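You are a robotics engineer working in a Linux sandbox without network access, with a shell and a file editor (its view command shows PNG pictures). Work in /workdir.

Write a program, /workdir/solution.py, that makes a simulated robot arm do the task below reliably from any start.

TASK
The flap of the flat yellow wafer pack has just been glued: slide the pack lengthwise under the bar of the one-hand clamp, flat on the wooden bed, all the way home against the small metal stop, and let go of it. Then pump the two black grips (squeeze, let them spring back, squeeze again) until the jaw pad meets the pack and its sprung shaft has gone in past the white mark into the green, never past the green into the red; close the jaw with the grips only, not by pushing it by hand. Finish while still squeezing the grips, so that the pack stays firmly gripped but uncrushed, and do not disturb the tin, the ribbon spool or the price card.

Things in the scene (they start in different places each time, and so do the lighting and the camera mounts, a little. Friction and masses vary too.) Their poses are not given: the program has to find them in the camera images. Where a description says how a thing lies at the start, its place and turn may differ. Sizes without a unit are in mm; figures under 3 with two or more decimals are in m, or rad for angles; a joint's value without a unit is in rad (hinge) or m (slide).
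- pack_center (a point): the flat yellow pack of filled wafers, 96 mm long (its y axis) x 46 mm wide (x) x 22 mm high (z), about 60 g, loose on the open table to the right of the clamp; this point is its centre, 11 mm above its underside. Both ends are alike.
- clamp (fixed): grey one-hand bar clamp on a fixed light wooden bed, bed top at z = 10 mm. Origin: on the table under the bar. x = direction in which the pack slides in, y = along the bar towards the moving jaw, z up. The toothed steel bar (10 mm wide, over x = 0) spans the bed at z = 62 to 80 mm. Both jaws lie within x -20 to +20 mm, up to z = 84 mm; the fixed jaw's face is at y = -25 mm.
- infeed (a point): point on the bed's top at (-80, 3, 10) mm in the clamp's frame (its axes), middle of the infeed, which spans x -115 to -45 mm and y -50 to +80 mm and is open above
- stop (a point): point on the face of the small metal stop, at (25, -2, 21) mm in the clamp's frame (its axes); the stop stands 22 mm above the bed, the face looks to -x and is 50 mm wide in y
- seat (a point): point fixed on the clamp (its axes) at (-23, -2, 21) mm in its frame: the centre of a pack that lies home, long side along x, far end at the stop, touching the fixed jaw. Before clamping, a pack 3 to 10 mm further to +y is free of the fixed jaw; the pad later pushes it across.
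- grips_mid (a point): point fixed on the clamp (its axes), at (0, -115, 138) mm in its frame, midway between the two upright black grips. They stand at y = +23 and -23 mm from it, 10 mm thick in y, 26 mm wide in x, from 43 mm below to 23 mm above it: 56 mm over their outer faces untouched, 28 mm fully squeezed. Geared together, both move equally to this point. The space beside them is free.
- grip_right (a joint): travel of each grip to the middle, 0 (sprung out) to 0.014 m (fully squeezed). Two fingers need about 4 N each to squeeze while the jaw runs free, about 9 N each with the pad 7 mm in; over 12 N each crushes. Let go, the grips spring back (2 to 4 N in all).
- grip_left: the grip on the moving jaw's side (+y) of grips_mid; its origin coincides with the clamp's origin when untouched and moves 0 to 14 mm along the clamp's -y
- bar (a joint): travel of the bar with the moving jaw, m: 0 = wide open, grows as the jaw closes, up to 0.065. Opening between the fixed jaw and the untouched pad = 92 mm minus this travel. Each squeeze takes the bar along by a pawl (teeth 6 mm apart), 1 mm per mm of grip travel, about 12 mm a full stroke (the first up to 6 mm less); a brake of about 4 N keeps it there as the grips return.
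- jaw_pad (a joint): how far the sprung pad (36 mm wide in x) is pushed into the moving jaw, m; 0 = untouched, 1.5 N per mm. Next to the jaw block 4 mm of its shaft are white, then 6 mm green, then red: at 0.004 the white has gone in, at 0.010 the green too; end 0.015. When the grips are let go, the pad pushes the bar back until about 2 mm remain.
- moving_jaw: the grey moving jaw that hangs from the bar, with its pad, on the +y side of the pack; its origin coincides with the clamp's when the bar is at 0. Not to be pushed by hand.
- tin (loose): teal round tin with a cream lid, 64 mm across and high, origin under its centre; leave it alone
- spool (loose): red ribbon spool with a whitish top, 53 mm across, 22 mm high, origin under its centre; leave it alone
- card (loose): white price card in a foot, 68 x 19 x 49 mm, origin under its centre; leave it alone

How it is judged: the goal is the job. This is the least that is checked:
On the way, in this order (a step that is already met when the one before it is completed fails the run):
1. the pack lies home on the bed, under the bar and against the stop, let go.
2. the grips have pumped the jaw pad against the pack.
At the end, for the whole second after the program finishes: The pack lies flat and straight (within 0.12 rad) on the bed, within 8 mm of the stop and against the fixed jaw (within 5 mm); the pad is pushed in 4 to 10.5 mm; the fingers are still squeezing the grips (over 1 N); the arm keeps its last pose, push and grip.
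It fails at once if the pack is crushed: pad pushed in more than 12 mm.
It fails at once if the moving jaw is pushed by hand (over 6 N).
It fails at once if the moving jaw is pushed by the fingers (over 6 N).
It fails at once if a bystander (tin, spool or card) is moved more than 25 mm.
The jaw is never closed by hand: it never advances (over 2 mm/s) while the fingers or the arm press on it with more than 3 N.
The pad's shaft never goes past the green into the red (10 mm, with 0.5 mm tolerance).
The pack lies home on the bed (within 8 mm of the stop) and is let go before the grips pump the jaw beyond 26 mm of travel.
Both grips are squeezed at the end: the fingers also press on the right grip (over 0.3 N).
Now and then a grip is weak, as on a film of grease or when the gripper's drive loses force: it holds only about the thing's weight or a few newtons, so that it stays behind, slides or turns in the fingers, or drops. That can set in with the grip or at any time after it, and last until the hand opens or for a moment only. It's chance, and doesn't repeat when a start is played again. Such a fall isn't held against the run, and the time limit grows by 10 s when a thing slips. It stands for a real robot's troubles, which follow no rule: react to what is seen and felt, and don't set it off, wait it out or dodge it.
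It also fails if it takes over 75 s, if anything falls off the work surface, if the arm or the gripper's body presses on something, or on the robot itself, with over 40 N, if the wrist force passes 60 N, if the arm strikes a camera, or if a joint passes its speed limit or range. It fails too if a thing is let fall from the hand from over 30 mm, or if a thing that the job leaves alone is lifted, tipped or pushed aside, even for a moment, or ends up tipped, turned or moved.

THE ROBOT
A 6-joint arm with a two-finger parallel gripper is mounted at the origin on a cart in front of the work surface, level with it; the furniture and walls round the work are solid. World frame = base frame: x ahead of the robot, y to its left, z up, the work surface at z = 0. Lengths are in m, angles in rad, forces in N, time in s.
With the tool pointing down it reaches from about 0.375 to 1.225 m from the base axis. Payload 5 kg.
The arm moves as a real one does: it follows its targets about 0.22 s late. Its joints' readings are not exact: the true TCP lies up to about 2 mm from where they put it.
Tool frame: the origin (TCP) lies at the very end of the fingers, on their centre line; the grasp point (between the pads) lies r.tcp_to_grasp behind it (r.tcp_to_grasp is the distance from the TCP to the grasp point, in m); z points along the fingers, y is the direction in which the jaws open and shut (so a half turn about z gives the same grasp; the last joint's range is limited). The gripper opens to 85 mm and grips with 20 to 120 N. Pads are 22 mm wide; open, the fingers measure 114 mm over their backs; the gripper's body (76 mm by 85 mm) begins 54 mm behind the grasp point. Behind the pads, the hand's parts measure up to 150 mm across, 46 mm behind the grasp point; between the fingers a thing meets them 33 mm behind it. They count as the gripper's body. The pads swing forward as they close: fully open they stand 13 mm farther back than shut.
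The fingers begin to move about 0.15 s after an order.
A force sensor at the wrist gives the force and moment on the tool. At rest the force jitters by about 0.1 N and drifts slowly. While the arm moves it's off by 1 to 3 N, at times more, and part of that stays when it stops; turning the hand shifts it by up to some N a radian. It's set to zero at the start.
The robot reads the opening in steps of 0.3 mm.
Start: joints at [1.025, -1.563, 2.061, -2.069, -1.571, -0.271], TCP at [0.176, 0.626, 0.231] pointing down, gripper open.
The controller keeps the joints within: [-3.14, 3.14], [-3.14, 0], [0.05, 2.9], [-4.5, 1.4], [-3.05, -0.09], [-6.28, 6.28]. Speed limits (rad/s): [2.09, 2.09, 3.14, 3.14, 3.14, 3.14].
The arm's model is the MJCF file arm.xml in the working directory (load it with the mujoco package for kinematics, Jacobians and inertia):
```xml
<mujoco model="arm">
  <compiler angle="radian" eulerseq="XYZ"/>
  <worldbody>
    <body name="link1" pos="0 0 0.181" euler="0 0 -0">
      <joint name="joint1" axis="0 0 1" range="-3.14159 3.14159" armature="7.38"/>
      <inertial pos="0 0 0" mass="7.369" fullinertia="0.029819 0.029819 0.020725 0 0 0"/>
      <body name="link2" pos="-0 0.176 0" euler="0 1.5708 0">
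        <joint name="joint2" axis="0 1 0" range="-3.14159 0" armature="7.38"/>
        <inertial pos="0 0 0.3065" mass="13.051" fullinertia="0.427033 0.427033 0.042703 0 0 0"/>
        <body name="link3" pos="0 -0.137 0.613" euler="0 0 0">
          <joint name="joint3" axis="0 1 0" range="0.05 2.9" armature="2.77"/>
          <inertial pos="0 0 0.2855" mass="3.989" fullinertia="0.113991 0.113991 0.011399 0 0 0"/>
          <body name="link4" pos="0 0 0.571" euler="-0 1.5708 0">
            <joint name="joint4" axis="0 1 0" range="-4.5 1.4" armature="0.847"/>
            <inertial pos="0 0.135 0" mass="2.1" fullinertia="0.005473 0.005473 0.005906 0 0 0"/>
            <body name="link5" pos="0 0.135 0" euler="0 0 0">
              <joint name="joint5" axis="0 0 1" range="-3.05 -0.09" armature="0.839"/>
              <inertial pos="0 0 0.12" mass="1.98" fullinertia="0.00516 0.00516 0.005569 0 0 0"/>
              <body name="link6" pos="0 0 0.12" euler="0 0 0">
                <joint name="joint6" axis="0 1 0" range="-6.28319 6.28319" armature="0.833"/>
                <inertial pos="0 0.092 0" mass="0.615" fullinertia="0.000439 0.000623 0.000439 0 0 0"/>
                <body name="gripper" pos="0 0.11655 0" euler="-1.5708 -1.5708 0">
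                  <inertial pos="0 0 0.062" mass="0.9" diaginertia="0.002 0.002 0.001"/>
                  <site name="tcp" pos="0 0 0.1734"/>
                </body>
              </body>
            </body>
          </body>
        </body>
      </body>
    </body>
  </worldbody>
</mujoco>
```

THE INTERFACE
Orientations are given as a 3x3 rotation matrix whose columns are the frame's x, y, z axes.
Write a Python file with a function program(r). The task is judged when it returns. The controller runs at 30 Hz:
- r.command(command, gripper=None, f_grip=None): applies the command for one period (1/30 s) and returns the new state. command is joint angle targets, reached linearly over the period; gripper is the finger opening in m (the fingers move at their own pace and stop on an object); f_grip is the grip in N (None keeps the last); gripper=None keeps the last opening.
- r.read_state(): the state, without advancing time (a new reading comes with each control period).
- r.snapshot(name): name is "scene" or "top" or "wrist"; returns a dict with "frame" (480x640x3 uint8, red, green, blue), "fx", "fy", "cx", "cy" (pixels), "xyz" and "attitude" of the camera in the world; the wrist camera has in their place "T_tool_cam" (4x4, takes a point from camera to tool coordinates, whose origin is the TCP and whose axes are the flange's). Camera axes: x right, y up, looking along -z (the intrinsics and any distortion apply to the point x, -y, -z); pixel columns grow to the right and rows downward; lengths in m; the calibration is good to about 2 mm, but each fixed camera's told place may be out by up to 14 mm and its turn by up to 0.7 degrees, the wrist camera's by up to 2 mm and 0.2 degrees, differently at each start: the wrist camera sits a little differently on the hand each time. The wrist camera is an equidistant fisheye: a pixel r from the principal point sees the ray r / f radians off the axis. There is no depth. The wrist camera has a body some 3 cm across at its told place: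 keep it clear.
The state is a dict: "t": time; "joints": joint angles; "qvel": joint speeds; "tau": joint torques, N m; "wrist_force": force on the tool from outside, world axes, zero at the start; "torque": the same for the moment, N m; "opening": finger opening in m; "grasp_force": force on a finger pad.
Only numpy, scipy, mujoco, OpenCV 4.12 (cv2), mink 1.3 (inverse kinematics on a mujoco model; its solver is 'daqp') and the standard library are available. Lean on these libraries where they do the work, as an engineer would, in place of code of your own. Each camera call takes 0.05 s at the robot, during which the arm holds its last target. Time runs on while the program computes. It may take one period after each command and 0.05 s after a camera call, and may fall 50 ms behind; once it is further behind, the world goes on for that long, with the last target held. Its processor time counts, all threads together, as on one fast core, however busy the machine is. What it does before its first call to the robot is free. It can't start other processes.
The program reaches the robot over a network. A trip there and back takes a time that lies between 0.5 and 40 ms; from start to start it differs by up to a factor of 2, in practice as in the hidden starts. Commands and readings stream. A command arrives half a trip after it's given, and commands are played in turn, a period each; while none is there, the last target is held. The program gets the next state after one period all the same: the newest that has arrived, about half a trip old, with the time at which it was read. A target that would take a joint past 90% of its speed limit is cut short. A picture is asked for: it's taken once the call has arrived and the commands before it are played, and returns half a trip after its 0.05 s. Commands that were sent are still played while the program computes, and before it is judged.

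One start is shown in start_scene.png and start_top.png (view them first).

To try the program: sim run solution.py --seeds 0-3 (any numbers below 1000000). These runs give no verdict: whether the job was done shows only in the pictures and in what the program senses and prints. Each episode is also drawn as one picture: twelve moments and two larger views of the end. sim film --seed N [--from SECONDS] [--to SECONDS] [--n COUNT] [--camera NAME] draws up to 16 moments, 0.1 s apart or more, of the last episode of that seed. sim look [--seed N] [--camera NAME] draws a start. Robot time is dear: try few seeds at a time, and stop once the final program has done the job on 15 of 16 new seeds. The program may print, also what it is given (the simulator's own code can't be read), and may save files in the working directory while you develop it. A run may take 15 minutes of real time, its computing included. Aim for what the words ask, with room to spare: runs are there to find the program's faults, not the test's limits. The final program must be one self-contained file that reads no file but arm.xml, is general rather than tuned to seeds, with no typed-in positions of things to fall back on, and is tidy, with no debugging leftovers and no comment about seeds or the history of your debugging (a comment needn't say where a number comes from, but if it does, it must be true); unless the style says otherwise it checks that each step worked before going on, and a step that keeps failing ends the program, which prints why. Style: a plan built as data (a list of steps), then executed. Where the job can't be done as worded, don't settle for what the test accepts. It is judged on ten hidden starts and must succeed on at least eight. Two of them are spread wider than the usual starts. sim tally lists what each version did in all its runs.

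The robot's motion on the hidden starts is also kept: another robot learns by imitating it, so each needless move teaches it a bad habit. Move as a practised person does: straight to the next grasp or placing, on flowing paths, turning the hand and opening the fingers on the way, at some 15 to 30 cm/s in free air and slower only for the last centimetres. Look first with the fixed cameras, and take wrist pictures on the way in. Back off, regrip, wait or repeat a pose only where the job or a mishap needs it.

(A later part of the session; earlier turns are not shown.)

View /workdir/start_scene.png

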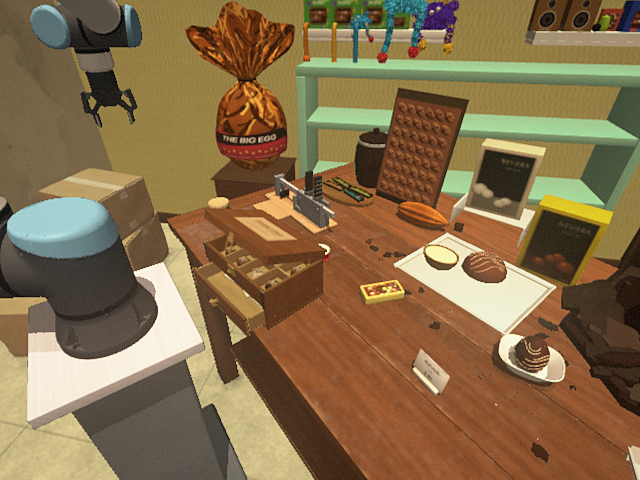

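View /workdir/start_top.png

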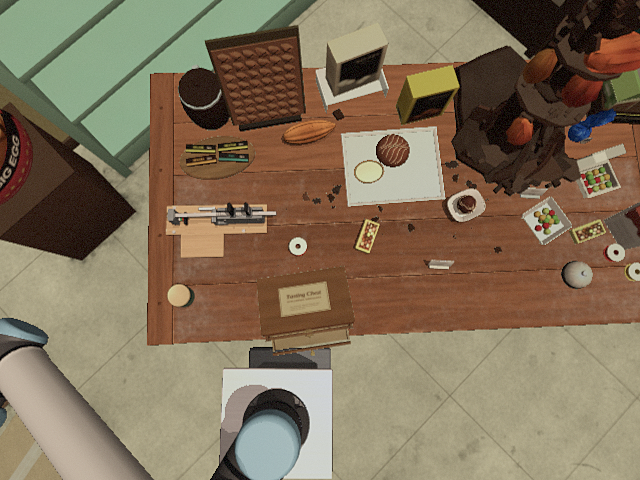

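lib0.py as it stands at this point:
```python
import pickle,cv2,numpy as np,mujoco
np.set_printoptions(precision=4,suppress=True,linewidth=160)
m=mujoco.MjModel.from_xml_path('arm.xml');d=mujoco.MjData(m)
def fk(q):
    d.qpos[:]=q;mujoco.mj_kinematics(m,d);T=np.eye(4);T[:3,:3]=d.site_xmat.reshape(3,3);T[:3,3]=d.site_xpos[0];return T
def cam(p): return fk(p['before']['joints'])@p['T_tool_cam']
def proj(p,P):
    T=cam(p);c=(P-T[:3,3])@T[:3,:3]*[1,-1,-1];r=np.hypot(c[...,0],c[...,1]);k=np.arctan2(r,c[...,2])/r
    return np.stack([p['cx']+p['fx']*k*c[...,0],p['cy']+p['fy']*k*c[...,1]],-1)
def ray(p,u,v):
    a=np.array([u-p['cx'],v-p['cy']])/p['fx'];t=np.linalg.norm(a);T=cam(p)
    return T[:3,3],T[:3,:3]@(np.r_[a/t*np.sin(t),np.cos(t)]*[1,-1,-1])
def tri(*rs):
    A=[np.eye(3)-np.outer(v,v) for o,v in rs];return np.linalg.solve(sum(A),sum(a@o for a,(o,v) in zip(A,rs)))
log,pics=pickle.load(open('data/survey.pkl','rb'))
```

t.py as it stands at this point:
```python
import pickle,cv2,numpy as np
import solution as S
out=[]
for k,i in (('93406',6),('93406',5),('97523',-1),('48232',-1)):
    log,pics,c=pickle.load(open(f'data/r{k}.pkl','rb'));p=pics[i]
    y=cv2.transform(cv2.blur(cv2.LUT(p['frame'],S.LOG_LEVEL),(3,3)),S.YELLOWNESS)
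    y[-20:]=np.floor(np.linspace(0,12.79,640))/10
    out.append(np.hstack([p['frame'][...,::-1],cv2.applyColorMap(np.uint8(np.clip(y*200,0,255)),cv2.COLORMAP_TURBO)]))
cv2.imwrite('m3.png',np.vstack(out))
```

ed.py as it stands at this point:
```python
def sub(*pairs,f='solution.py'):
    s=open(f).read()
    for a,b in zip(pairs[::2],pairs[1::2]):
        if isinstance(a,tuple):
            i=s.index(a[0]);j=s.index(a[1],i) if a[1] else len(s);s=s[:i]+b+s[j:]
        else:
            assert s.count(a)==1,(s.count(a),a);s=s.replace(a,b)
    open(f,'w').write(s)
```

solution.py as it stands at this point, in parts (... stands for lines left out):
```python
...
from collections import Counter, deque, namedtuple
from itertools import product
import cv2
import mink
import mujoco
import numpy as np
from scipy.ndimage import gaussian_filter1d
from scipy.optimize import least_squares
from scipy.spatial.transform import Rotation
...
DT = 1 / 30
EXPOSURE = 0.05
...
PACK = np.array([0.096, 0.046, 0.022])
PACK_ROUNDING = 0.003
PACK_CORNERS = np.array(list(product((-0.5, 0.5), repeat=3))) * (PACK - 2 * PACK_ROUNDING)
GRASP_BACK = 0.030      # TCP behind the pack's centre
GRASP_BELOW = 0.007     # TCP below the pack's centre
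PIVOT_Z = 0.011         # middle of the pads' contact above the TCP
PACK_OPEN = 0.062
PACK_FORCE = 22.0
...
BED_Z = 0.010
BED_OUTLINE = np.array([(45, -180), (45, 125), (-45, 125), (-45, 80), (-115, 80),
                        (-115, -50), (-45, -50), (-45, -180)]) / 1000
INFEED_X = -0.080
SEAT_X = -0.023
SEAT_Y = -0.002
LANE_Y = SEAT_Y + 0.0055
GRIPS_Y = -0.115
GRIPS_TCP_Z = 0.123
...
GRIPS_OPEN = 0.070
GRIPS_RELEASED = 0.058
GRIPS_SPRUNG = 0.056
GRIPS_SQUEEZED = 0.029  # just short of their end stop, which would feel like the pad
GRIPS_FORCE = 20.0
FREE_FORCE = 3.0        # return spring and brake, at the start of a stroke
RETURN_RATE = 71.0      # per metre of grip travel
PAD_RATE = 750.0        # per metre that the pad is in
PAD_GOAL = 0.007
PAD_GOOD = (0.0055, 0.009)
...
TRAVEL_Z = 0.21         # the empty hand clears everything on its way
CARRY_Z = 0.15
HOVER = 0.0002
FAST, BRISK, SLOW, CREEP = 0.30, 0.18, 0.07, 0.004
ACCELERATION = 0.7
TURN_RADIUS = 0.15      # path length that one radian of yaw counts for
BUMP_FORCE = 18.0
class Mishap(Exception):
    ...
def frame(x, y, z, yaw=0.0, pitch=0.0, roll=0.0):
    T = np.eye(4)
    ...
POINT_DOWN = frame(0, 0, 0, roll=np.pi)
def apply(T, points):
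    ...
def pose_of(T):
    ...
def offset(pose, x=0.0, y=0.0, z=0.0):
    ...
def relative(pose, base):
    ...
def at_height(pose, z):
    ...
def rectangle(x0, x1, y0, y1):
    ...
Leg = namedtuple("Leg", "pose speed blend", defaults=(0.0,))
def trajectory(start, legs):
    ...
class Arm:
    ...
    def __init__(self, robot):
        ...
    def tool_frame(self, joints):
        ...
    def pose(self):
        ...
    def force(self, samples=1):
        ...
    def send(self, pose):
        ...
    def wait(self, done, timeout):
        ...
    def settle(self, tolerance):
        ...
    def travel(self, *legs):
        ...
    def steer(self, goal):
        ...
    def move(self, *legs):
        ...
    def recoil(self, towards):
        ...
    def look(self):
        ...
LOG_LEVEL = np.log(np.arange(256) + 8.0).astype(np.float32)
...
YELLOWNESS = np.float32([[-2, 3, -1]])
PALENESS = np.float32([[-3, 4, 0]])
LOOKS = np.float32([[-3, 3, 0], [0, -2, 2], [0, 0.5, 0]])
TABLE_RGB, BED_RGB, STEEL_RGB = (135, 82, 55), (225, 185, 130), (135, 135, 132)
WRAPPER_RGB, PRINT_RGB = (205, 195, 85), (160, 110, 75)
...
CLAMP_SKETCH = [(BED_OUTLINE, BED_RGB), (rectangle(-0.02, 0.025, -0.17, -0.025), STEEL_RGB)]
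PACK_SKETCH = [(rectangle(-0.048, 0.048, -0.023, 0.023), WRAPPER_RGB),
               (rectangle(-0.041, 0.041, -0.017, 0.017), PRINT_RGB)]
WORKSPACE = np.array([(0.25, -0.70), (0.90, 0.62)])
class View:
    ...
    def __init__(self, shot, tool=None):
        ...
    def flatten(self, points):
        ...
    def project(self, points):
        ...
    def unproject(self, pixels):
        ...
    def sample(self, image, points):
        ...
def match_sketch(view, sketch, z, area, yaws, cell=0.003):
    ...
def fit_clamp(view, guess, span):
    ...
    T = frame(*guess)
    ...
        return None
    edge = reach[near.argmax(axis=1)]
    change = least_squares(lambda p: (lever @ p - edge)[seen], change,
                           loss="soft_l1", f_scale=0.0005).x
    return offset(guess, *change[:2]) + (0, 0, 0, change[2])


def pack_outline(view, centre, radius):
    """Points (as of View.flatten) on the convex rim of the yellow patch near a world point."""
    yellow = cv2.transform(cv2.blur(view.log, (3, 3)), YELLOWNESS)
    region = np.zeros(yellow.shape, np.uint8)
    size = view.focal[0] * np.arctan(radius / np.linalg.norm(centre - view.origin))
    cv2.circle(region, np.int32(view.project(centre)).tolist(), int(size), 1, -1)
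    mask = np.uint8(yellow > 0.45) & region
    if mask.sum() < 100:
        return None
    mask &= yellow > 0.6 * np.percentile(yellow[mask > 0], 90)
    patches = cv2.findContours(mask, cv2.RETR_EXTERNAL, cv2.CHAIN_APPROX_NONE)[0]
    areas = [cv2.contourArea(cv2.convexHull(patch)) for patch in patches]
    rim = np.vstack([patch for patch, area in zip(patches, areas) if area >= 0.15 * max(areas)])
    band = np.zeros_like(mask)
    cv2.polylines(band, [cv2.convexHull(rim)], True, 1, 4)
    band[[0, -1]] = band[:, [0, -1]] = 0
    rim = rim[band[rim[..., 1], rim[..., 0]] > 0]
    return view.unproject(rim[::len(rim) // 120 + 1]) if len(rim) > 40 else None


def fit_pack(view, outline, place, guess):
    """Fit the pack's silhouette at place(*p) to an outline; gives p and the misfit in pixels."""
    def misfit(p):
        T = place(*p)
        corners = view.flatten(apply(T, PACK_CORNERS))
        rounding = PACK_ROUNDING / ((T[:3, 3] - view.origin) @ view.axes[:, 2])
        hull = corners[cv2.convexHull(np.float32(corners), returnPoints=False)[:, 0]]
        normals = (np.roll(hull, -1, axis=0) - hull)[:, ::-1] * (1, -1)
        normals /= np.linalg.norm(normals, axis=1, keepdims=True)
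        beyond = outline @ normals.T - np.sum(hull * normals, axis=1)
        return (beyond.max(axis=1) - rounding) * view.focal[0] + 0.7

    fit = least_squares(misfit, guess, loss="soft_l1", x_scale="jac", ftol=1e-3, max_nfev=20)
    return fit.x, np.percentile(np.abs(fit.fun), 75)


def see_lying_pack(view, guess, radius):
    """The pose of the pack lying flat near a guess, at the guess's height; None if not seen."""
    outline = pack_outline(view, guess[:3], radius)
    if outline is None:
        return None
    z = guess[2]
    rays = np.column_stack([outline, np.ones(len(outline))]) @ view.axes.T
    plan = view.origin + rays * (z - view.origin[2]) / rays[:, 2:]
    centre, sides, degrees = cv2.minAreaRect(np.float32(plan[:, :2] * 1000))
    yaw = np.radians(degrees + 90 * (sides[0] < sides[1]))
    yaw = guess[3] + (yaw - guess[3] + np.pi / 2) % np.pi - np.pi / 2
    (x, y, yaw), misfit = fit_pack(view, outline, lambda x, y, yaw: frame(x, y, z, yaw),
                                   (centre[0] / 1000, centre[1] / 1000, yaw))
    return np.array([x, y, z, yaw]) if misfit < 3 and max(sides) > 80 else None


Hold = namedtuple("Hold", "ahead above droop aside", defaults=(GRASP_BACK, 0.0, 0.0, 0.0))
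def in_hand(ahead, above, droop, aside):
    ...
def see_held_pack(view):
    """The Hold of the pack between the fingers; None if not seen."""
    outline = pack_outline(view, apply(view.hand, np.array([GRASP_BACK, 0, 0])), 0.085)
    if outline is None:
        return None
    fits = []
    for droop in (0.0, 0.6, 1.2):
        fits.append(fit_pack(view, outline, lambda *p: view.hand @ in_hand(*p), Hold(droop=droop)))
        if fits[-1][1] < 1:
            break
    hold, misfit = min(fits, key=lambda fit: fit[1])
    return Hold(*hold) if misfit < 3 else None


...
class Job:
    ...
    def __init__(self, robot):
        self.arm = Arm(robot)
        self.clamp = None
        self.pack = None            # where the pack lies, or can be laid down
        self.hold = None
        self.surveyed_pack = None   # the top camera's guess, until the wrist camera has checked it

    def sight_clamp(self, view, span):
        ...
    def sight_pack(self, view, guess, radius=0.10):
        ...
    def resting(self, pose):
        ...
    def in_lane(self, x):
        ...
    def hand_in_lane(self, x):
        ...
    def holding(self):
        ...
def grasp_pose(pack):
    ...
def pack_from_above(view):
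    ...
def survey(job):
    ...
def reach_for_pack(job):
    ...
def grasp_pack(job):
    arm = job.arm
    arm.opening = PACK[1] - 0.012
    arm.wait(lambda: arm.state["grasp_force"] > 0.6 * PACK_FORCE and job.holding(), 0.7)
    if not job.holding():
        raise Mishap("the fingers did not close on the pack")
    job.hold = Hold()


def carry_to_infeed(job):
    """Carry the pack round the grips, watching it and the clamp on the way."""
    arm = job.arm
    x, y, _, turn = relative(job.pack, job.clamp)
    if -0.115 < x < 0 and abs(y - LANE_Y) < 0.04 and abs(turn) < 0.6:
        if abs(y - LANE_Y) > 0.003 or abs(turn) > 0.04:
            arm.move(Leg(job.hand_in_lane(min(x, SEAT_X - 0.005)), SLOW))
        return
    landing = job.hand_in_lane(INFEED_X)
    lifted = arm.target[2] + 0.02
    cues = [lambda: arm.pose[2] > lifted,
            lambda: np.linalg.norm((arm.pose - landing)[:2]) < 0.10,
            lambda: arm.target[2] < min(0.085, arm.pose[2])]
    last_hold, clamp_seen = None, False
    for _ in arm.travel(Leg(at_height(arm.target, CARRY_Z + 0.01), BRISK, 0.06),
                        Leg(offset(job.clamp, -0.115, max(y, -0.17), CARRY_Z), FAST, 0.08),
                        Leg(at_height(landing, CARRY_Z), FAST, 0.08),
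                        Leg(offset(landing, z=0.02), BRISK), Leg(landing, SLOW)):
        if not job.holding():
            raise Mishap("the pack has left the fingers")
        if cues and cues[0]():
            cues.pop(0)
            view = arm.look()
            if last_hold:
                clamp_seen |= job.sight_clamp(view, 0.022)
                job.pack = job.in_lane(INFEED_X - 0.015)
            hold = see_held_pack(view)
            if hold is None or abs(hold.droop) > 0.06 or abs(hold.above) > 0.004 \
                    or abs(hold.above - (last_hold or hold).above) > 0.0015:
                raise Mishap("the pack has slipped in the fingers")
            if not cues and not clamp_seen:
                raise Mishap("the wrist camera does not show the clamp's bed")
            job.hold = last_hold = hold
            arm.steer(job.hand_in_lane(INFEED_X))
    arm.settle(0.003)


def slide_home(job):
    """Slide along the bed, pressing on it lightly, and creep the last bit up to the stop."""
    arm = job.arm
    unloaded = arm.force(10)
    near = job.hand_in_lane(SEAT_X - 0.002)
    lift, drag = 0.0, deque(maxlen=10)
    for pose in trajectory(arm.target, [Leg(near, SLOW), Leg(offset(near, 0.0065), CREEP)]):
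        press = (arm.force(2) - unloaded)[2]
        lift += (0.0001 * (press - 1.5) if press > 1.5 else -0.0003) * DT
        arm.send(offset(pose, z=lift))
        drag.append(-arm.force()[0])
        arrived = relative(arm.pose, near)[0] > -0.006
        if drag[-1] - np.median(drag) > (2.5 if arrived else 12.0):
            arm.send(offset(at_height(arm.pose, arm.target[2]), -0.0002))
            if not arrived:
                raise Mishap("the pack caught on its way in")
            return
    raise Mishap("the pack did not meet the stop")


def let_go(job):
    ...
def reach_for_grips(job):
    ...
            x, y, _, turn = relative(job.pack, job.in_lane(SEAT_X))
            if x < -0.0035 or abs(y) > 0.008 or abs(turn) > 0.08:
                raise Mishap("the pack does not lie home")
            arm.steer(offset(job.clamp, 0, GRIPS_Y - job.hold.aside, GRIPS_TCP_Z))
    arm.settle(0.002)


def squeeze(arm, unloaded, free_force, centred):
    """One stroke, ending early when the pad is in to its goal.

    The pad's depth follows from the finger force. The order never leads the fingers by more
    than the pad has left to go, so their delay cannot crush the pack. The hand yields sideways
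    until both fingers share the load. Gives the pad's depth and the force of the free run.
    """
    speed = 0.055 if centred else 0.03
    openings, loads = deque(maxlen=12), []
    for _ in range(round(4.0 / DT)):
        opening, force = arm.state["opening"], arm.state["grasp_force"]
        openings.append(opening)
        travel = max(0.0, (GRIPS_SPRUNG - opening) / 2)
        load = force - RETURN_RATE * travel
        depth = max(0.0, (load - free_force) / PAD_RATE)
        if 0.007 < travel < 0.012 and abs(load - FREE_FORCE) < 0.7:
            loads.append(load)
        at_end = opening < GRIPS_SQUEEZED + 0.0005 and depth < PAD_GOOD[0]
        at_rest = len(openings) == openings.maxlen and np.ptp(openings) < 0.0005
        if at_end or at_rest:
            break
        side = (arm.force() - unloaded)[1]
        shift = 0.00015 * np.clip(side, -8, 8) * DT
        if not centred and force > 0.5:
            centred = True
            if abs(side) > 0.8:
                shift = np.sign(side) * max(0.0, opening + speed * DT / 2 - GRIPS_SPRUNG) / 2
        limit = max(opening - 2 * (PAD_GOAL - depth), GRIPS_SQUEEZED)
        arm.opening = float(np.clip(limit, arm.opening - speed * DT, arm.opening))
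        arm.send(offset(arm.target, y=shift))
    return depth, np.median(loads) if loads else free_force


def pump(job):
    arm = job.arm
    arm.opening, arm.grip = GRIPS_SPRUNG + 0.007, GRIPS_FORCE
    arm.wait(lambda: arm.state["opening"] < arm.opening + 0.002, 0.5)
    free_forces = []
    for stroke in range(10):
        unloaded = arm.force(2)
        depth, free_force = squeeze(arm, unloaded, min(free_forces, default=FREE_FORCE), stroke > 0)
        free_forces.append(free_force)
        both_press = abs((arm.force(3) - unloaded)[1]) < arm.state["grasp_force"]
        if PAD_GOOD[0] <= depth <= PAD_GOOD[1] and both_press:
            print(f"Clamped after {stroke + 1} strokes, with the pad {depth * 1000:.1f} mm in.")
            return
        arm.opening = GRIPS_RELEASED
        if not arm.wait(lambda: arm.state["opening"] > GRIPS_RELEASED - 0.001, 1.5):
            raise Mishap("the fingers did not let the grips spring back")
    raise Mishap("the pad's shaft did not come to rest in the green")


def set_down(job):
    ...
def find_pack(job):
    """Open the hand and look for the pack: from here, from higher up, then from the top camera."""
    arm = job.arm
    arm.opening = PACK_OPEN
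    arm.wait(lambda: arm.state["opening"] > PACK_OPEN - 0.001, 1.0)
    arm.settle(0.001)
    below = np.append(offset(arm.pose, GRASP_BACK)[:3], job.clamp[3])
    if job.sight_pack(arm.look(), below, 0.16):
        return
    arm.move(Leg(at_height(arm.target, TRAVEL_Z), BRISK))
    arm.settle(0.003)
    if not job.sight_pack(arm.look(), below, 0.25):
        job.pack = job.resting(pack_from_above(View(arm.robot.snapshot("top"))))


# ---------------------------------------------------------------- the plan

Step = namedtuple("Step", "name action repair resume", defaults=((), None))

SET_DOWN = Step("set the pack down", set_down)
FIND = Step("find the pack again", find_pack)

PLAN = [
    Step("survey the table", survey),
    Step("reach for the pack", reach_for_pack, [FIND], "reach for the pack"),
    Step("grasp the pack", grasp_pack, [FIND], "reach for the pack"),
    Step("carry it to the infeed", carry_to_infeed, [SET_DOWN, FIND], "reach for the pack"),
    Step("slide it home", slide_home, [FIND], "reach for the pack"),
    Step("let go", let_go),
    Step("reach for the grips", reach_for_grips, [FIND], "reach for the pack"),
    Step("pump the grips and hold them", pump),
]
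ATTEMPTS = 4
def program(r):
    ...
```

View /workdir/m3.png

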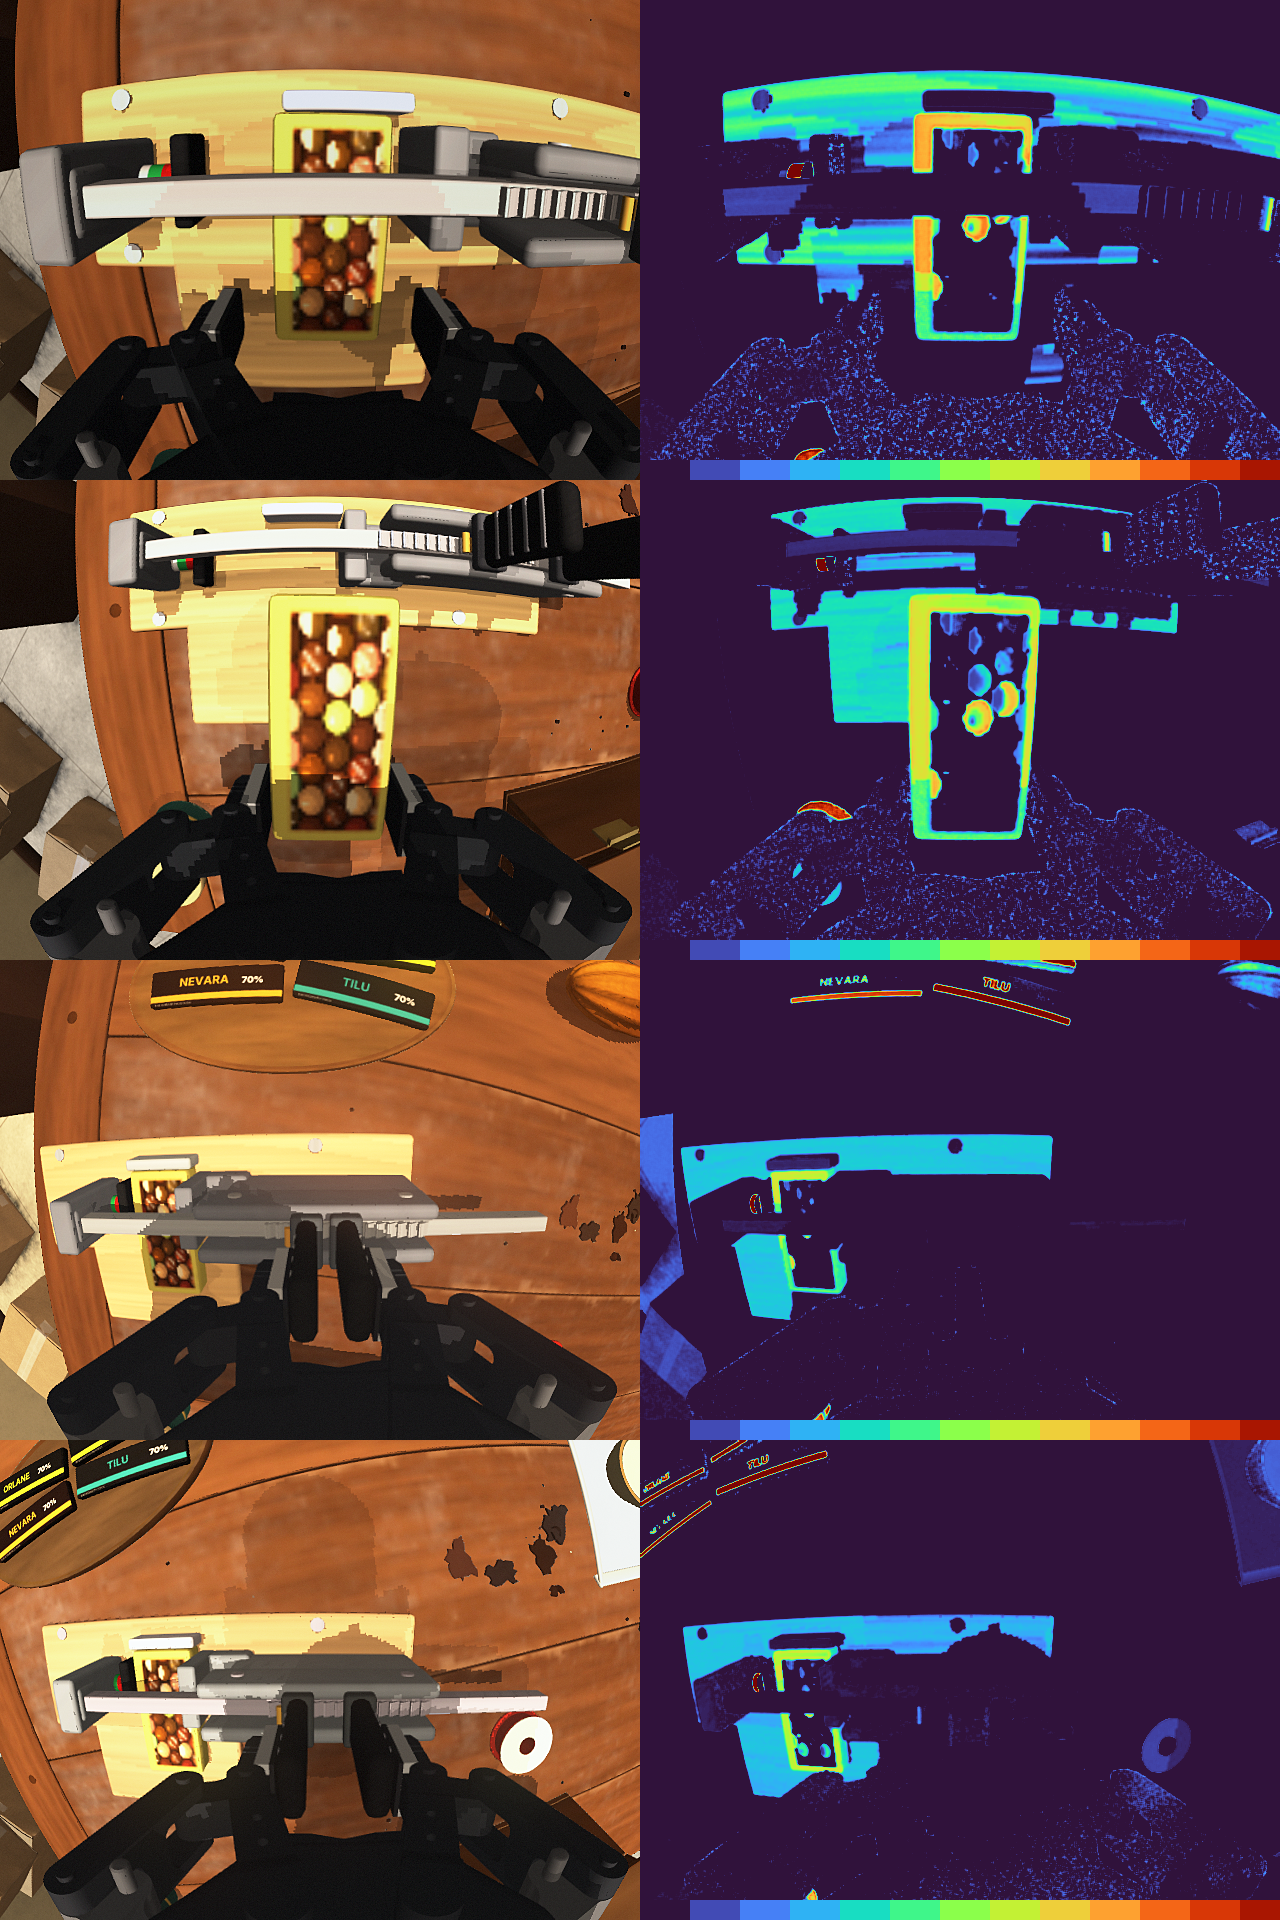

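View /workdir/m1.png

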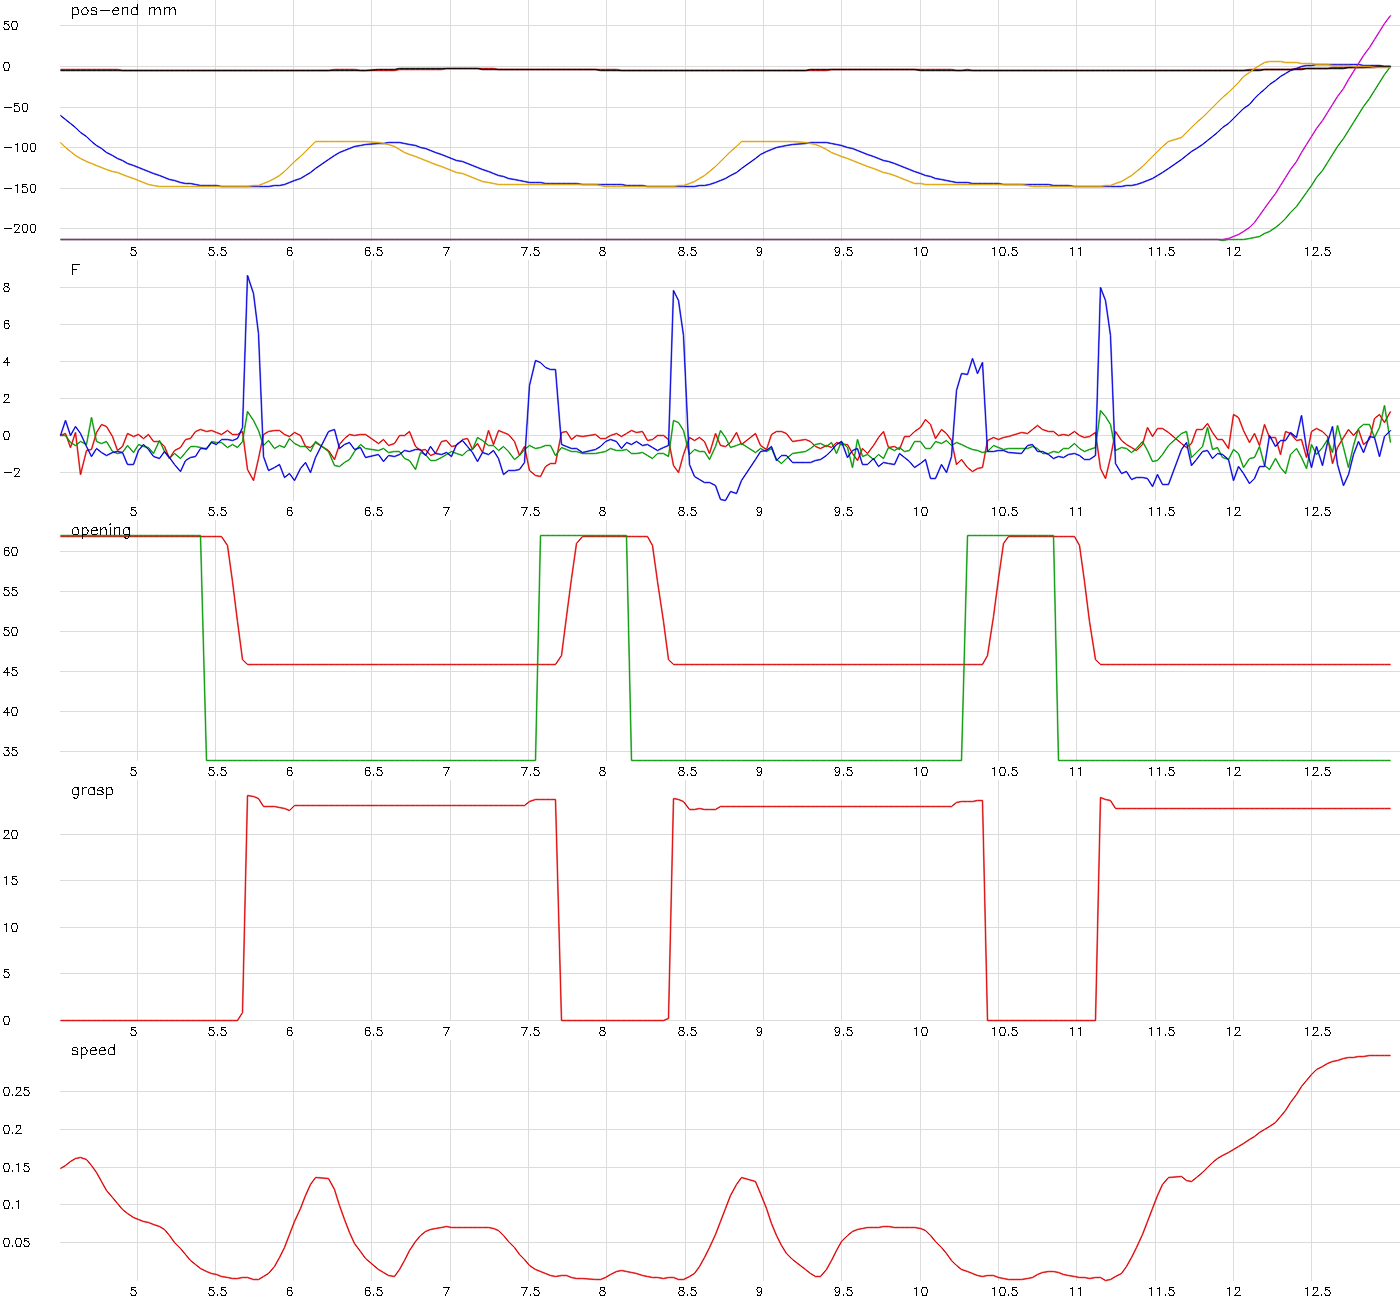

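```bash
cd /workdir; cat > t.py <<'E'
import pickle,cv2,numpy as np,glob
import solution as S
from lib0 import fk
np.set_printoptions(precision=2)
for f in sorted(glob.glob('data/r*.pkl')):
    log,pics,c=pickle.load(open(f,'rb'));P=[];B=[]
    for p in pics[1:]:
        v=S.View(p,fk(p['before']['joints']));L=cv2.blur(v.log,(3,3))
        if p['step'].startswith('carry'): P+=[L[140:280,281:286].reshape(-1,3),L[354:357,290:375].reshape(-1,3)]
        if p['step'][:4] in('pump',) or p['step'].endswith('grips'):
            g=np.stack(np.meshgrid(np.r_[-.04:-.025:.002,.032:.042:.002],np.r_[.045:.09:.002],[.01]),-1)[:,:,0];B.append(v.sample(L,S.apply(S.frame(*c),g)).reshape(-1,3))
    P=np.vstack(P);B=np.vstack(B);Y=lambda a:a@S.YELLOWNESS[0];G=lambda a:a[:,1]-a[:,2];q=lambda a:np.percentile(a,[1,50,99]) if len(a) else None
    g=np.array([l['grasp_force'] for l in log if l['step'].startswith('carry')])
    print(f[6:-4],'pack y',q(Y(P)),'gb',q(G(P)),'minR',np.exp(P[:,0].min()).round()-8,'| bed unsat y',q(Y(B[B[:,0]<5.54])),'gb where y>.25',q(G(B[Y(B)>.25])),'grasp ptp',np.ptp(g[-70:]).round(2))
E
python t.py
```

```text
10277 pack y [0.37 0.52 0.7 ] gb [0.38 0.84 0.87] minR 129.0 | bed unsat y [-0.18 -0.05  0.21] gb where y>.25 [0.34 0.42 0.47] grasp ptp 0.01
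10612 pack y [0.41 0.68 0.72] gb [0.72 0.79 0.86] minR 132.0 | bed unsat y [-0.24 -0.01  0.09] gb where y>.25 None grasp ptp 0.75
18791 pack y [0.43 0.63 0.74] gb [0.43 0.68 0.92] minR 149.0 | bed unsat y [-0.02  0.15  0.23] gb where y>.25 [0.41 0.44 0.48] grasp ptp 0.01
3336 pack y [0.49 0.67 0.7 ] gb [0.6  0.72 0.91] minR 188.0 | bed unsat y [-0.29 -0.03  0.11] gb where y>.25 [0.4  0.45 0.47] grasp ptp 1.48
48232 pack y [0.54 0.71 0.77] gb [0.58 0.78 0.93] minR 181.0 | bed unsat y [-0.12  0.04  0.39] gb where y>.25 [0.4  0.47 0.53] grasp ptp 0.05
494 pack y [0.42 0.65 0.71] gb [0.61 0.81 0.85] minR 160.0 | bed unsat y [-0.2  -0.11  0.23] gb where y>.25 [0.42 0.46 0.5 ] grasp ptp 0.01
68184 pack y [0.51 0.73 0.76] gb [0.75 0.81 0.93] minR 177.0 | bed unsat y [-0.08  0.    0.25] gb where y>.25 [0.54 0.56 0.58] grasp ptp 0.0
9212 pack y [0.32 0.65 0.67] gb [0.32 0.78 0.89] minR 205.0 | bed unsat y [-0.18 -0.15  0.17] gb where y>.25 None grasp ptp 0.01
93406 pack y [0.49 0.7  0.78] gb [0.64 0.72 0.91] minR 130.0 | bed unsat y [-0.05  0.46  0.55] gb where y>.25 [0.49 0.54 0.56] grasp ptp 0.02
95991 pack y [0.41 0.74 0.77] gb [0.82 0.9  0.96] minR 196.0 | bed unsat y [-0.2  -0.09  0.17] gb where y>.25 [0.44 0.46 0.5 ] grasp ptp 0.01
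97523 pack y [0.47 0.72 0.75] gb [0.79 0.84 0.93] minR 164.0 | bed unsat y [-0.17  0.02  0.18] gb where y>.25 [0.46 0.49 0.57] grasp ptp 0.01
```

```bash
cd /workdir; cat > t.py <<'E'
from ed import sub
sub(('def pack_outline','def fit_pack'),'''def pack_outlines(view, centre, radius):
    """Convex rims (points as of View.flatten) of the yellow patch near a world point.

    Brightly lit, the bed is yellow too, but paler: so several depths of colour are tried.
    """
    log = cv2.blur(view.log, (3, 3))
    red, green, blue = cv2.split(log)
    yellow = np.zeros(red.shape, np.uint8)
    size = view.focal[0] * np.arctan(radius / np.linalg.norm(centre - view.origin))
    cv2.circle(yellow, np.int32(view.project(centre)).tolist(), int(size), 1, -1)
    yellow &= (cv2.transform(log, YELLOWNESS) > 0.3) & (green - red < 0.15) & (red > LOG_LEVEL[25])
    for depth in (0.62, 0.50, 0.72):
        mask = yellow & (green - blue > depth)
        patches = cv2.findContours(mask, cv2.RETR_EXTERNAL, cv2.CHAIN_APPROX_NONE)[0]
        areas = [cv2.contourArea(cv2.convexHull(patch)) for patch in patches]
        largest = max(areas, default=0)
        if largest < 400:
            continue
        rim = np.vstack([patch for patch, area in zip(patches, areas) if area > 0.15 * largest])
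        band = np.zeros_like(mask)
        cv2.polylines(band, [cv2.convexHull(rim)], True, 1, 4)
        band[[0, -1]] = band[:, [0, -1]] = 0
        rim = rim[band[rim[..., 1], rim[..., 0]] > 0]
        if len(rim) > 40:
            yield view.unproject(rim[::len(rim) // 120 + 1])


''',
('def see_lying_pack','Hold = '),'''def best_fit(fits):
    """The first close fit among (result, misfit) pairs, else the best passable one, else None."""
    best, least = None, 3.0
    for result, misfit in fits:
        if misfit < least:
            best, least = result, misfit
        if least < 1.3:
            break
    return best


def see_lying_pack(view, guess, radius):
    """The pose of the pack lying flat near a guess, at the guess's height; None if not seen."""
    z = guess[2]

    def fit(outline):
        rays = np.column_stack([outline, np.ones(len(outline))]) @ view.axes.T
        plan = view.origin + rays * (z - view.origin[2]) / rays[:, 2:]
        centre, sides, degrees = cv2.minAreaRect(np.float32(plan[:, :2] * 1000))
        yaw = np.radians(degrees + 90 * (sides[0] < sides[1]))
        yaw = guess[3] + (yaw - guess[3] + np.pi / 2) % np.pi - np.pi / 2
        (x, y, yaw), misfit = fit_pack(view, outline, lambda x, y, yaw: frame(x, y, z, yaw),
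                                       (centre[0] / 1000, centre[1] / 1000, yaw))
        return np.array([x, y, z, yaw]), misfit if max(sides) > 80 else np.inf

    return best_fit(map(fit, pack_outlines(view, guess[:3], radius)))


''',
('    outline = pack_outline(view, apply','# ------'),'''    outlines = pack_outlines(view, apply(view.hand, np.array([GRASP_BACK, 0, 0])), 0.085)
    hold = best_fit(fit_pack(view, outline, lambda *p: view.hand @ in_hand(*p), Hold(droop=droop))
                    for outline in outlines for droop in (0.0, 0.6, 1.2))
    return None if hold is None else Hold(*hold)


''',
('    landing = job.hand_in_lane','    near = job.hand_in'),'''    landing = job.hand_in_lane(INFEED_X)
    lifted = arm.target[2] + 0.028
    cues = [lambda: arm.pose[2] > lifted,
            lambda: np.linalg.norm((arm.pose - landing)[:2]) < 0.06,
            lambda: arm.target[2] < min(0.06, arm.pose[2])]
    first_hold, clamp_seen, slipped, grip = None, False, False, 0.0
    for _ in arm.travel(Leg(at_height(arm.target, CARRY_Z + 0.01), BRISK, 0.06),
                        Leg(offset(job.clamp, -0.115, max(y, -0.17), CARRY_Z), FAST, 0.08),
                        Leg(at_height(landing, CARRY_Z), FAST, 0.08),
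                        Leg(offset(landing, z=0.018), BRISK), Leg(landing, 0.05)):
        if not job.holding():
            raise Mishap("the pack has left the fingers")
        if not cues and not slipped and abs(arm.state["grasp_force"] - grip) > 0.4 \\
                and arm.pose[2] > landing[2] + 0.002:
            arm.send(arm.pose)
            raise Mishap("the pack has stirred in the fingers")
        if cues and cues[0]():
            cues.pop(0)
            grip, view = arm.state["grasp_force"], arm.look()
            if first_hold:
                clamp_seen |= job.sight_clamp(view, 0.008 if clamp_seen else 0.022)
                job.pack = job.in_lane(INFEED_X - 0.015)
            hold = see_held_pack(view)
            if hold is None or abs(hold.droop) > 0.25 or abs(hold.above) > 0.007 \\
                    or abs(hold.ahead - GRASP_BACK) > 0.004:
                raise Mishap("the pack has slipped in the fingers")
            if not cues and not clamp_seen:
                raise Mishap("the wrist camera does not show the clamp's bed")
            job.hold, first_hold = hold, first_hold or hold
            job.unloaded = arm.force(15)
            # The bed levels a pack that has slipped only a little: stop short and feel for it.
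            slipped = hold.droop > 0.035 or hold.above < max(first_hold.above - 0.001, -0.003)
            short = max(0.0, 0.002 - hold.above) * slipped
            arm.steer(offset(job.hand_in_lane(INFEED_X), z=short))
    arm.settle(0.003)
    while slipped and arm.target[2] > landing[2] and (arm.force() - job.unloaded)[2] < 8:
        arm.send(offset(arm.target, z=-0.6 * CREEP * DT))


def slide_home(job):
    """Slide along the bed, pressing on it lightly, and creep the last bit up to the stop."""
    arm = job.arm
''',
'(arm.force(2) - unloaded)[2]','(arm.force(2) - job.unloaded)[2]',
'''    arm.opening = PACK[1] - 0.012
''','''    job.unloaded = arm.force(5)
    arm.opening = PACK[1] - 0.012
''',
'''        self.hold = None
''','''        self.hold = None
        self.unloaded = None        # the wrist force's reading while nothing touches
''',
'def squeeze(arm, unloaded, free_force, centred):','def squeeze(arm, speed, unloaded, free_force, centred):',
'''    speed = 0.055 if centred else 0.03
''','',
'''    free_forces = []
''','''    free_forces, depth = [], 0.0
''',
'''        depth, free_force = squeeze(arm, unloaded, min(free_forces, default=FREE_FORCE), stroke > 0)
''','''        speed = 0.055 if stroke > 0 and depth < 0.0012 else 0.03
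        depth, free_force = squeeze(arm, speed, unloaded, min(free_forces, default=FREE_FORCE),
                                    centred=stroke > 0)
''')
E
python t.py; cat > replay.py <<'E'
import pickle,cv2,numpy as np,glob,time
import solution as S
from lib0 import fk
np.set_printoptions(precision=1)
bf=S.best_fit;last=[]
def spy(f):
    f=list(f);last[:]=[round(float(m),1) for _,m in f];return bf(f)
S.best_fit=spy
for f in sorted(glob.glob('data/r*.pkl')):
    log,pics,c=pickle.load(open(f,'rb'));print(f)
    for p in pics[1:7]:
        v=S.View(p,fk(p['before']['joints']))
        if p['step'].startswith('carry'): h=S.see_held_pack(v);print('  held',h and np.array(h)*1e3,last[::3])
        elif p['step'].endswith('grips'): h=S.see_lying_pack(v,S.offset(c,-.023,.003,.021),.08);print('  home',h is not None and S.relative(h,c)*1e3,last)
        elif p['step'].endswith('for the pack'): h=S.see_lying_pack(v,S.at_height(S.offset(S.pose_of(v.hand),.03),.011),.13);print('  lying',last)
E
python replay.py
```

```text
data/r10277.pkl
  lying [0.9, 0.9, 0.8]
  lying [0.6, 0.6, 0.6]
  held [30.   0.5 -3.7 -0.2] [0.8, 0.6, 0.5]
  held [30.4  1.   1.1 -0.1] [0.7, 0.7, 0.6]
  held [30.4  1.  -3.5 -0.1] [0.8, 0.8, 0.6]
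  home [-22.5   3.7  21.   -3. ] [0.9, 1.1, 0.8]
data/r10612.pkl
  lying [0.8, 0.8, 0.8]
  lying [0.7, 0.7, 0.7]
  held [30.   0.4  1.5 -0.4] [0.8, 0.8, 0.9]
  held [ 29.6  -1.2 136.8  -0.5] [0.6, 0.6, 0.6]
  held [ 29.6  -1.3 131.7  -0.5] [0.5, 0.5, 0.6]
  home [-22.7   4.   21.    1.3] [0.8, 0.8, 0.6]
data/r18791.pkl
  lying [0.7, 0.7, 0.7]
  lying [0.9, 0.9, 0.9]
  held [30.  -0.3 -0.9 -0.1] [0.6, 0.6, 0.8]
  held [30.1 -0.1 -0.1 -0.1] [0.8, 0.8, 0.9]
  held [30.2  0.4 -2.   0.1] [0.7, 1.0, 0.9]
  home [-22.9   4.   21.   11.6] [0.9, 0.9, 0.7]
data/r3336.pkl
  lying [0.8, 0.8, 0.8]
  lying [0.9, 0.9, 0.9]
  held [29.7 -0.6 12.  -0.1] [1.0, 1.0, 1.4]
  held [29.7 -0.8 11.3 -0. ] [1.0, 1.0, 1.0]
  held [29.5 -2.  86.3 -0.4] [0.6, 0.7, 0.5]
data/r48232.pkl
  lying [1.1, 1.1, 1.6]
  lying [0.7, 0.7, 0.7]
  held [29.8 -1.4  0.4 -0.1] [0.6, 0.6, 0.8]
  held [29.8 -1.6 -8.4 -0.1] [0.7, 0.7, 0.7]
  held [29.9 -1.4 -7.  -0.1] [0.8, 0.9, 0.7]
  home [-22.3   2.9  21.    4.5] [1.4, 1.4, 1.6]
data/r494.pkl
  lying [0.9, 0.9, 0.8]
  lying [0.6, 0.6, 1.0]
  held [30.2  0.3 22.5 -0. ] [0.7, 0.7, 1.2]
  held [30.2  0.5 -8.2 -0.2] [0.6, 0.6, 0.6]
  held [30.2  0.4 -8.1 -0.2] [0.6, 0.6, 0.7]
  home [-22.9   4.4  21.    7.2] [1.2, 1.1, 1.0]
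data/r68184.pkl
  lying [1.0, 1.0, 1.0]
  lying [0.4, 0.4, 0.4]
  held [29.8 -0.6 -2.7  0.1] [0.6, 0.6, 0.6]
  held [30.  -0.2 -7.4  0.2] [0.7, 0.6, 0.8]
  held [30.1  0.1 -9.2  0.3] [0.9, 7.2, 0.7]
  home [-22.8   3.8  21.    1.8] [0.7, 0.7, 0.8]
data/r9212.pkl
  lying [0.8, 0.8, 1.2]
  lying [0.4, 0.4, 0.4]
  held [29.6  0.5 68.5  0. ] [0.6, 0.5, 0.6]
  held [29.8  0.4 68.   0. ] [0.5, 0.5, 0.6]
data/r93406.pkl
  lying [1.2, 1.1, 0.7]
  lying [0.4, 0.4, 0.4]
  held [29.7 -0.8 -5.6  0.9] [1.2, 1.2, 1.4]
  held [29.8 -0.8 -8.4  0.9] [1.2, 1.2, 1.4]
  held [ 29.9  -0.1 -10.7   1.1] [1.3, 3.9, 1.1]
  home [-22.9   4.6  21.  -15.4] [0.9, 48.7, 0.9]
data/r95991.pkl
  lying [0.6, 0.6, 0.6]
  lying [0.6, 0.6, 0.6]
  held [30.4  1.5  5.   0.9] [0.8, 0.8, 0.8]
  held [30.4  1.4  0.4  0.9] [0.7, 0.7, 0.7]
  held [30.5  1.6 -8.5  1. ] [0.8, 6.3, 0.7]
  home [-22.7   4.5  21.   -4.9] [1.3, 1.3, 1.5]
data/r97523.pkl
  lying [1.6, 1.5, 1.8]
  lying [0.8, 0.8, 0.8]
  held [30.3  0.2 -6.5  0.7] [1.2, 1.2, 1.1]
  held [30.4  0.2 -7.3  0.7] [1.1, 2.2, 1.2]
  held [30.4  0.2 -8.2  0.7] [1.4, 4.7, 1.2]
  home [-23.1   4.4  21.  -14.1] [0.6, 0.6, 0.6]
```

```bash
cd /workdir; cat solution.py tail.py > dev.py; sim run dev.py --seeds 100-109 > o.txt; grep "^seed.*ran\|peaks\|fail\|Giv\|Clamped\|END\|log\|held\|Error\|None" o.txt | sed 's/(forces.*limit)//'
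```

```text
seed 100: ran (19.5 s, 0.38 s of it while the program computed)
  peaks : {'wrist_N': 18.46, 'joint_speed': 0.37}
       6.49 see_held_pack [ 0.0298  0.     -0.0004 -0.0001]
       8.54 see_held_pack [ 0.0298  0.     -0.0102  0.    ]
       8.93 see_held_pack [ 0.0298  0.0001 -0.01    0.    ]
    Clamped after 3 strokes, with the pad 7.0 mm in.
    END pack [-0.024  -0.0012  0.021  -0.013 ] grasp 8.943731188774109
    log 90230
seed 101: ran (20.21 s, 0.42 s of it while the program computed)
  peaks : {'wrist_N': 17.27, 'joint_speed': 0.36}
       6.50 see_held_pack [ 0.0298  0.0005 -0.0039 -0.0001]
       8.42 see_held_pack [ 0.0301  0.0009  0.0011 -0.0001]
       8.80 see_held_pack [ 0.0302  0.0009 -0.     -0.0001]
    Clamped after 4 strokes, with the pad 7.0 mm in.
    END pack [-0.0242 -0.0011  0.021  -0.0046] grasp 8.92944797873497
    log 45569
seed 102: ran (20.62 s, 0.39 s of it while the program computed)
  peaks : {'wrist_N': 15.63, 'joint_speed': 0.38}
       6.47 see_held_pack [ 0.0294 -0.002  -0.0055  0.0002]
       8.76 see_held_pack [ 0.0295 -0.0018 -0.013   0.0004]
       9.11 see_held_pack [ 0.0296 -0.0016 -0.0151  0.0003]
    Clamped after 4 strokes, with the pad 7.3 mm in.
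    END pack [-0.0246 -0.      0.021  -0.0153] grasp 8.740964233875275
    log 80077
seed 103: ran (20.38 s, 0.4 s of it while the program computed)
  peaks : {'wrist_N': 17.56, 'joint_speed': 0.41}
       6.54 see_held_pack [ 0.0299  0.0001  0.0037 -0.0006]
       8.62 see_held_pack [ 0.03    0.0002 -0.0013 -0.0005]
       8.98 see_held_pack [ 0.03    0.0001  0.0001 -0.0005]
    Clamped after 4 strokes, with the pad 7.2 mm in.
    END pack [-0.0243 -0.0006  0.021  -0.0021] grasp 8.647880405187607
    log 65793
seed 104: ran (20.54 s, 0.36 s of it while the program computed)
  peaks : {'wrist_N': 17.46, 'joint_speed': 0.39}
       6.43 see_held_pack [ 0.0296  0.0003 -0.0046  0.0006]
       8.75 see_held_pack [ 0.0297  0.0005 -0.011   0.0006]
       9.14 see_held_pack [ 0.0299  0.0007 -0.0116  0.0007]
    Clamped after 4 strokes, with the pad 7.0 mm in.
    END pack [-0.0247 -0.0006  0.021  -0.0128] grasp 8.926222175359726
    log 25815
seed 105: ran (20.81 s, 0.46 s of it while the program computed)
  peaks : {'wrist_N': 17.13, 'joint_speed': 0.37}
       6.54 see_held_pack [ 0.0299  0.0002  0.0112 -0.0011]
       8.92 see_held_pack [ 0.03    0.0002  0.0122 -0.0011]
       9.30 see_held_pack [ 0.0302  0.0006  0.0067 -0.0011]
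    Clamped after 4 strokes, with the pad 7.0 mm in.
    END pack [-0.0241 -0.0012  0.021  -0.0049] grasp 8.952866792678833
    log 87715
seed 106: ran (19.47 s, 0.42 s of it while the program computed)
  peaks : {'wrist_N': 17.84, 'joint_speed': 0.39}
       6.76 see_held_pack [ 0.0298  0.0006  0.0057 -0.0004]
       8.81 see_held_pack [ 0.0298  0.0004  0.0072 -0.0005]
       9.19 see_held_pack [ 0.0298  0.0005  0.008  -0.0005]
    Clamped after 3 strokes, with the pad 7.0 mm in.
    END pack [-0.0252 -0.0009  0.021  -0.0296] grasp 8.94269585609436
    log 75721
seed 107: ran (20.09 s, 0.33 s of it while the program computed)
  peaks : {'wrist_N': 18.75, 'joint_speed': 0.38}
       6.47 see_held_pack [ 0.0293 -0.0008 -0.0025 -0.0004]
       8.30 see_held_pack [ 0.0294 -0.0006 -0.0127 -0.0003]
       8.68 see_held_pack [ 0.0294 -0.0006 -0.0169 -0.0003]
    Clamped after 4 strokes, with the pad 7.0 mm in.
    END pack [-0.0243 -0.0002  0.021  -0.0107] grasp 8.91263097524643
    log 37744
seed 108: ran (19.91 s, 0.39 s of it while the program computed)
  peaks : {'wrist_N': 20.93, 'joint_speed': 0.38}
       6.27 see_held_pack [ 0.0294 -0.0013  0.0002  0.    ]
       7.98 see_held_pack [ 0.0298 -0.0009 -0.0133  0.0002]
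       8.37 see_held_pack [ 0.0298 -0.001  -0.0199  0.0002]
    Clamped after 4 strokes, with the pad 7.0 mm in.
    END pack None grasp 8.999048620462418
    log 89326
seed 109: ran (20.29 s, 0.53 s of it while the program computed)
  peaks : {'wrist_N': 19.16, 'joint_speed': 0.42}
       6.44 see_held_pack [ 0.03    0.0001  0.0195 -0.0011]
       8.60 see_held_pack [ 0.0302  0.0004  0.0233 -0.0012]
       9.05 see_held_pack [ 0.0301  0.0003  0.0208 -0.0012]
    Clamped after 4 strokes, with the pad 7.3 mm in.
    END pack [-0.0244 -0.0004  0.021  -0.0086] grasp 8.729166984558105
    log 454
```

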